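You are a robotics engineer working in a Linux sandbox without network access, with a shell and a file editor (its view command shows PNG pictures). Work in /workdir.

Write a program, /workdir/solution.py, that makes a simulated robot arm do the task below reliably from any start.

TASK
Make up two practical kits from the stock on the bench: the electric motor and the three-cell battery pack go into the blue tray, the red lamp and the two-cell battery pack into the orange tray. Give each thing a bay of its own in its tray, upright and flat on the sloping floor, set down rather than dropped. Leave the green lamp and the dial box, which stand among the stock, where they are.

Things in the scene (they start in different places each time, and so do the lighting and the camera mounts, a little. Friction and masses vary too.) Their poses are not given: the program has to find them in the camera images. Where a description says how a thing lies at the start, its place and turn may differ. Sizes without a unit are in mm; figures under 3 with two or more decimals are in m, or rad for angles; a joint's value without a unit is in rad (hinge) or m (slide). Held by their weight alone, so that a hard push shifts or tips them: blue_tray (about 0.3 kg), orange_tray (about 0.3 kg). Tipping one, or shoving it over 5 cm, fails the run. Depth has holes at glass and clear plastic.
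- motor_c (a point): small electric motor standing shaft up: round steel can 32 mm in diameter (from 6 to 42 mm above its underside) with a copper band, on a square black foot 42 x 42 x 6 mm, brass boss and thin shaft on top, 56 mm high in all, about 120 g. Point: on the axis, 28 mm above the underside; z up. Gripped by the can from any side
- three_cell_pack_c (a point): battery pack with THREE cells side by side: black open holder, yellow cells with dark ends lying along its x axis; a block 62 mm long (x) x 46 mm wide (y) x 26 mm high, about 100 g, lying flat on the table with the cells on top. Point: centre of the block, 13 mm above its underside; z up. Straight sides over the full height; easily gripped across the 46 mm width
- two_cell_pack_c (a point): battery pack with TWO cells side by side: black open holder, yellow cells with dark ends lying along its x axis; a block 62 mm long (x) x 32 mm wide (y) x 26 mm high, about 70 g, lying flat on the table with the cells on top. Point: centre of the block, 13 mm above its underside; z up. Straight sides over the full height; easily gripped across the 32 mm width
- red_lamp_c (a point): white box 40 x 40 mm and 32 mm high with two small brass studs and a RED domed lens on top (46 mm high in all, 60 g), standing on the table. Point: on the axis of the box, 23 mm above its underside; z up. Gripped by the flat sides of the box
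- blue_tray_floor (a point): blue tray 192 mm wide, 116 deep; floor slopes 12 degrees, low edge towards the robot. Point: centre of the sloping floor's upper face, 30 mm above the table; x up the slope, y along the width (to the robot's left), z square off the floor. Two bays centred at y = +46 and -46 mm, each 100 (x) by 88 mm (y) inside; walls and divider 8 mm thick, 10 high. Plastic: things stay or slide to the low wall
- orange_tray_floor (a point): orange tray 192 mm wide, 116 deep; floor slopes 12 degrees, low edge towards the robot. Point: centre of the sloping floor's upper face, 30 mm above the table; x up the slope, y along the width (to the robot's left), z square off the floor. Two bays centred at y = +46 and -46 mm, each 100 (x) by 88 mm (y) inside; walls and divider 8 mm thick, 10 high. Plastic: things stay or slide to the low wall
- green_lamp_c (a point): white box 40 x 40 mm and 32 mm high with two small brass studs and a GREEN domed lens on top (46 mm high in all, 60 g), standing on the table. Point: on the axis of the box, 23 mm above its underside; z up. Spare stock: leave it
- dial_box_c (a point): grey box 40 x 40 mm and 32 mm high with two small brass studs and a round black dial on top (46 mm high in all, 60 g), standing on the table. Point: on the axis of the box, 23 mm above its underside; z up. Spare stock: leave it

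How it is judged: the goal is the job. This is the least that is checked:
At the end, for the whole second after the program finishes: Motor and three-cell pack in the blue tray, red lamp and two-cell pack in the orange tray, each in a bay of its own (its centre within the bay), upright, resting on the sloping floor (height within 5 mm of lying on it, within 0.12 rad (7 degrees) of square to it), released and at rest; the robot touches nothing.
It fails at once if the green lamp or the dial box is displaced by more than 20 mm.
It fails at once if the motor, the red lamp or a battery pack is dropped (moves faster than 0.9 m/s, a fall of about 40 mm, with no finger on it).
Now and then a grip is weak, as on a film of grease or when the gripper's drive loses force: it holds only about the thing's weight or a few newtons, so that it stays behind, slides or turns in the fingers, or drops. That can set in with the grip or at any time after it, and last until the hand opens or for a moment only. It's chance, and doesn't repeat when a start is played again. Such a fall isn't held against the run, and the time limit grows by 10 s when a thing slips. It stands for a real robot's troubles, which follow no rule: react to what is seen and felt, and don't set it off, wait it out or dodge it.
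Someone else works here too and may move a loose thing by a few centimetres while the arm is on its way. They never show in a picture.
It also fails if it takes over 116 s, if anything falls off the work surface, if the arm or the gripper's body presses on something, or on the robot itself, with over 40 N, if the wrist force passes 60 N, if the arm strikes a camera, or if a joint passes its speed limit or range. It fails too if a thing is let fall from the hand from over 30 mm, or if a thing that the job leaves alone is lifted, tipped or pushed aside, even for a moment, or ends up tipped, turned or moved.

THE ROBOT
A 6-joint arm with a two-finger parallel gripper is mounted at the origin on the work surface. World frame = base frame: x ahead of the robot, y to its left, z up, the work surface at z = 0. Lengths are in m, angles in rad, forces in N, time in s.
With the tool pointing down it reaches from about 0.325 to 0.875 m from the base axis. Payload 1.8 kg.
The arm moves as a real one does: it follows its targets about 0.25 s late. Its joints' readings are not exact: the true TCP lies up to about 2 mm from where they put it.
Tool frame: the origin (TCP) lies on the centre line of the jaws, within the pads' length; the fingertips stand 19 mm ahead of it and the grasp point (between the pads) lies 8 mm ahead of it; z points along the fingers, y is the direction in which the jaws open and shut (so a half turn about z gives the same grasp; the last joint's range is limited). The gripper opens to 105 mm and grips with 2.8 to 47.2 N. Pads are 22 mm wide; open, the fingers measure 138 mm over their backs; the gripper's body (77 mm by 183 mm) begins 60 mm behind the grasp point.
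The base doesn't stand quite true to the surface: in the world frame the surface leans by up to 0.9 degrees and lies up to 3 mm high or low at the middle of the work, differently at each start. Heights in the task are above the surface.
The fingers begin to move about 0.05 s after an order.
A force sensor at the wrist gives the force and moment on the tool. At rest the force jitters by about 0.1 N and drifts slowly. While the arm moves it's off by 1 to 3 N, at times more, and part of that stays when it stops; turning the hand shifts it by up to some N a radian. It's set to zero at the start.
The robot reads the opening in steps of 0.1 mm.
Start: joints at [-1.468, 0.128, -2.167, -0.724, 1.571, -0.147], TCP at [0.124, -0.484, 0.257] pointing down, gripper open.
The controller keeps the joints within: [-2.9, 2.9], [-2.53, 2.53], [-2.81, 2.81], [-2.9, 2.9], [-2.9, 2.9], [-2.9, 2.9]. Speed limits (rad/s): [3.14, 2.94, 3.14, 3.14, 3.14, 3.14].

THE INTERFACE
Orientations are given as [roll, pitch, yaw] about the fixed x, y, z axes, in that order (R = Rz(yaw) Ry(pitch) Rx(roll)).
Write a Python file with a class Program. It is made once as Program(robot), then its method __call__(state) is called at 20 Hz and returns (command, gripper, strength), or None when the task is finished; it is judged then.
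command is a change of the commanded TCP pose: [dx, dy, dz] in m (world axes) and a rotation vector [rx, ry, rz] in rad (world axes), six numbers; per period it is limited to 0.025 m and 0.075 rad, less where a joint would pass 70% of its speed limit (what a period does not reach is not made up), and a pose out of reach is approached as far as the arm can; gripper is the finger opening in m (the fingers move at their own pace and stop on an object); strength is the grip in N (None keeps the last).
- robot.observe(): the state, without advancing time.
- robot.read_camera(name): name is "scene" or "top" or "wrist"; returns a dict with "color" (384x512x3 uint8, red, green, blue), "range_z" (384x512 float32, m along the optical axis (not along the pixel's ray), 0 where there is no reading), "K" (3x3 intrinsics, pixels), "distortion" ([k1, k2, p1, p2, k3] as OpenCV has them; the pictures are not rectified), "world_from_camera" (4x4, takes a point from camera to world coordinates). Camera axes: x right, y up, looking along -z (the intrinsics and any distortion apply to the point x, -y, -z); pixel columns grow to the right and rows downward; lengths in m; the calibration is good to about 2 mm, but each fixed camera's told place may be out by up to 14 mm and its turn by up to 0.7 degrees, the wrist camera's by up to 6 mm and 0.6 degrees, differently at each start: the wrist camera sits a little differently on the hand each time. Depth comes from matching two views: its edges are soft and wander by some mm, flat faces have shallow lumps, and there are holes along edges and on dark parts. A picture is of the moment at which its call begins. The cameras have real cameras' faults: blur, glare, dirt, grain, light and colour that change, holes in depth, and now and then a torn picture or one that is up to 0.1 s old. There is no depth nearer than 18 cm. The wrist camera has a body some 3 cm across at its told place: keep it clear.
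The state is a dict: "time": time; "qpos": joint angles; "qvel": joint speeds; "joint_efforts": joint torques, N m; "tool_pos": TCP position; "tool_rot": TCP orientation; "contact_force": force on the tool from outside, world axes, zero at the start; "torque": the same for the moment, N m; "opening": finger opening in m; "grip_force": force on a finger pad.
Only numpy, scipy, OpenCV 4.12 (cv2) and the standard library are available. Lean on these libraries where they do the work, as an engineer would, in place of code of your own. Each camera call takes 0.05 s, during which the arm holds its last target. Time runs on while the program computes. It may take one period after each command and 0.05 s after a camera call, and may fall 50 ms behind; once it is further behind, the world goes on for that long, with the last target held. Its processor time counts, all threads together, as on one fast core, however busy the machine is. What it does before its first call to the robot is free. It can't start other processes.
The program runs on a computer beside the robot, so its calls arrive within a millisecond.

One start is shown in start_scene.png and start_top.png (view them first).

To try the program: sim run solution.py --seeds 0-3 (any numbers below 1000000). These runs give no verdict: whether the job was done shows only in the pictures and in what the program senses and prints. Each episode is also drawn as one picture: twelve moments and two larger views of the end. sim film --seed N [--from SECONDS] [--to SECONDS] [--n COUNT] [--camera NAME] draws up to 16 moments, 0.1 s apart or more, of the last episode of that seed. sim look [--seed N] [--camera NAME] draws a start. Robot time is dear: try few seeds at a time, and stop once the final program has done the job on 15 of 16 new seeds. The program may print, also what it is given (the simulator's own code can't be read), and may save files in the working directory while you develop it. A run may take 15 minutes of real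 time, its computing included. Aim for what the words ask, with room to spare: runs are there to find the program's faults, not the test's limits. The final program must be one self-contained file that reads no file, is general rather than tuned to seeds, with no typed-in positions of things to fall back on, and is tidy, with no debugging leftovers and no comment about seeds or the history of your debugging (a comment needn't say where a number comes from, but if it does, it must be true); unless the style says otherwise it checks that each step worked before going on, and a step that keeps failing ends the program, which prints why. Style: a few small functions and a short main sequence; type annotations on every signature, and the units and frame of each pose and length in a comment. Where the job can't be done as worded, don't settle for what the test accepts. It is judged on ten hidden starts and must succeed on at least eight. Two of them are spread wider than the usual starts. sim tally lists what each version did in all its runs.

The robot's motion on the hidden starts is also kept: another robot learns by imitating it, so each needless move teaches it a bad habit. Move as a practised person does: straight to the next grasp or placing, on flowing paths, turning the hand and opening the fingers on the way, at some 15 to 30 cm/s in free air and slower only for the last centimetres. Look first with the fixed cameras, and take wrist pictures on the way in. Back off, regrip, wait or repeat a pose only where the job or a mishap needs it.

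View /workdir/start_scene.png

View /workdir/start_top.png

```bash
cd /workdir; ls -la; sim --help; sim run --help; sim look --help; sim film --help; nproc; python3 -c "import matplotlib; print(matplotlib.__version__)"
```

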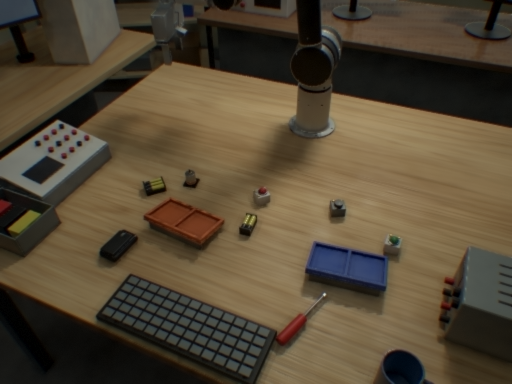

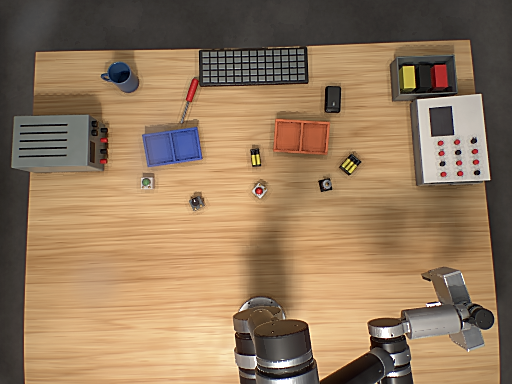

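```text
total 472
drwxr-xr-x  3 agent agent   4096 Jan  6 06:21 .
drwxr-xr-x 23 root  root    4096 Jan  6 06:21 ..
drwxr-xr-x  2 agent agent   4096 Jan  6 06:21 pics
-rw-r--r--  1 agent agent 231930 Jan  1  1970 start_scene.png
-rw-r--r--  1 agent agent 236377 Jan  1  1970 start_top.png
usage: sim [-h] {run,look,film,tally} ...

positional arguments:
  {run,look,film,tally}

options:
  -h, --help            show this help message and exit
usage: sim run [-h] [--seeds SEEDS] [--film] program

positional arguments:
  program

options:
  -h, --help     show this help message and exit
  --seeds SEEDS
  --film
usage: sim look [-h] [--seed SEED] [--camera CAMERA]

options:
  -h, --help       show this help message and exit
  --seed SEED
  --camera CAMERA
usage: sim film [-h] [--seed SEED] [--from START] [--to STOP] [--n N]
                [--camera CAMERA]

options:
  -h, --help       show this help message and exit
  --seed SEED
  --from START
  --to STOP
  --n N
  --camera CAMERA
4
Traceback (most recent call last):
  File "<string>", line 1, in <module>
    import matplotlib; print(matplotlib.__version__)
    ^^^^^^^^^^^^^^^^^
ModuleNotFoundError: No module named 'matplotlib'
```

```bash
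cd /workdir; mkdir -p data; cat > cap.py <<'E'
import numpy as np, pickle, time, os
class Program:
    def __init__(s, robot):
        s.r=robot
    def __call__(s, st):
        d={n:[s.r.read_camera(n) for _ in range(2)] for n in ("top","scene","wrist")}
        d['st']=st
        k=len([f for f in os.listdir('data') if f.startswith('s')])
        pickle.dump(d,open(f'data/s{k}_{os.getpid()}.pkl','wb'))
        np.set_printoptions(precision=4,suppress=True)
        print(st)
        for n in ("top","scene","wrist"):
            c=d[n][0]; print(n,c['K'],c['distortion'],c['world_from_camera'])
        return None
E
time sim run cap.py --seeds 0-1; ls data pics; sim tally
```

```text
seed 0: ran (1.6 s)
  peaks (forces smoothed over 0.04 s; joint_speed as a share of its limit): {'wrist_N': 0.01, 'joint_speed': 0.0}
  printed:
    {'time': 0.0, 'qpos': array([-1.4677,  0.1288, -2.1679, -0.7237,  1.5708, -0.1468]), 'qvel': array([ 0.0006, -0.0001, -0.0008,  0.0012, -0.0008,  0.0001]), 'joint_efforts': array([ -0.0495, -25.1026,  19.3197,  -3.3009,  -0.0072,   0.0033]), 'tool_pos': array([ 0.1236, -0.484 ,  0.2566]), 'tool_rot': array([-3.1413,  0.0021, -1.321 ]), 'contact_force': array([0., 0., 0.]), 'torque': array([-0.    , -0.0005,  0.0003]), 'grip_force': 0.0, 'opening': 0.10536000000000001}
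    top [[383.36   0.   257.02]
     [  0.   383.36 168.46]
     [  0.     0.     1.  ]] [ 0.16 -0.22  0.    0.    0.  ] [[-0.013   0.9933 -0.1147  0.3707]
     [-0.9999 -0.0138 -0.0059 -0.0194]
     [-0.0075  0.1146  0.9934  1.3731]
     [ 0.      0.      0.      1.    ]]
    scene [[428.856   0.    255.5  ]
     [  0.    428.856 191.5  ]
     [  0.      0.      1.   ]] [0. 0. 0. 0. 0.] [[-0.4216 -0.6151  0.6662  1.3146]
     [ 0.9065 -0.3032  0.2938  0.366 ]
     [ 0.0213  0.7278  0.6855  0.8976]
     [ 0.      0.      0.      1.    ]]
    wrist [[345.92   0.   256.3 ]
     [  0.   345.76 191.82]
     [  0.     0.     1.  ]] [-0.028   0.0185  0.      0.      0.    ] [[-0.9691  0.2385  0.063   0.1412]
     [-0.2466 -0.9371 -0.2472 -0.5506]
     [ 0.0001 -0.2551  0.9669  0.3906]
     [ 0.      0.      0.      1.    ]]
seed 1: ran (1.6 s)
  peaks (forces smoothed over 0.04 s; joint_speed as a share of its limit): {'wrist_N': 0.02, 'joint_speed': 0.0}
  printed:
    {'time': 0.0, 'qpos': array([-1.4677,  0.1288, -2.1679, -0.7238,  1.5708, -0.1467]), 'qvel': array([-0.0003,  0.0001, -0.001 , -0.001 ,  0.0012,  0.0007]), 'joint_efforts': array([  0.2179, -25.3638,  12.6832,  -3.2932,   0.0136,   0.008 ]), 'tool_pos': array([ 0.1236, -0.484 ,  0.2566]), 'tool_rot': array([-3.1413,  0.0021, -1.321 ]), 'contact_force': array([0., 0., 0.]), 'torque': array([0.0056, 0.0037, 0.0021]), 'grip_force': 0.0, 'opening': 0.10536000000000001}
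    top [[383.36   0.   257.02]
     [  0.   383.36 168.46]
     [  0.     0.     1.  ]] [ 0.16 -0.22  0.    0.    0.  ] [[-0.0202  0.9937 -0.1102  0.3593]
     [-0.9998 -0.0208 -0.0046  0.0065]
     [-0.0068  0.11    0.9939  1.3877]
     [ 0.      0.      0.      1.    ]]
    scene [[428.856   0.    255.5  ]
     [  0.    428.856 191.5  ]
     [  0.      0.      1.   ]] [0. 0. 0. 0. 0.] [[-0.3969 -0.6088  0.6869  1.3315]
     [ 0.9178 -0.2736  0.2878  0.3528]
     [ 0.0127  0.7447  0.6673  0.837 ]
     [ 0.      0.      0.      1.    ]]
    wrist [[345.92   0.   256.3 ]
     [  0.   345.76 191.82]
     [  0.     0.     1.  ]] [-0.028   0.0185  0.      0.      0.    ] [[-0.9691  0.2384  0.063   0.1412]
     [-0.2466 -0.9371 -0.2472 -0.5506]
     [ 0.0001 -0.2551  0.9669  0.3906]
     [ 0.      0.      0.      1.    ]]
2 run
data:
s0_871.pkl
s1_872.pkl

pics:
version 1, cap.py: 2 runs, on seeds 0-1; peak wrist force 0 N, highest fall 0 mm, largest shift of a thing to be left alone 0 mm
The program as it stands hasn't run.

real	0m11.648s
user	0m0.066s
sys	0m0.009s
```

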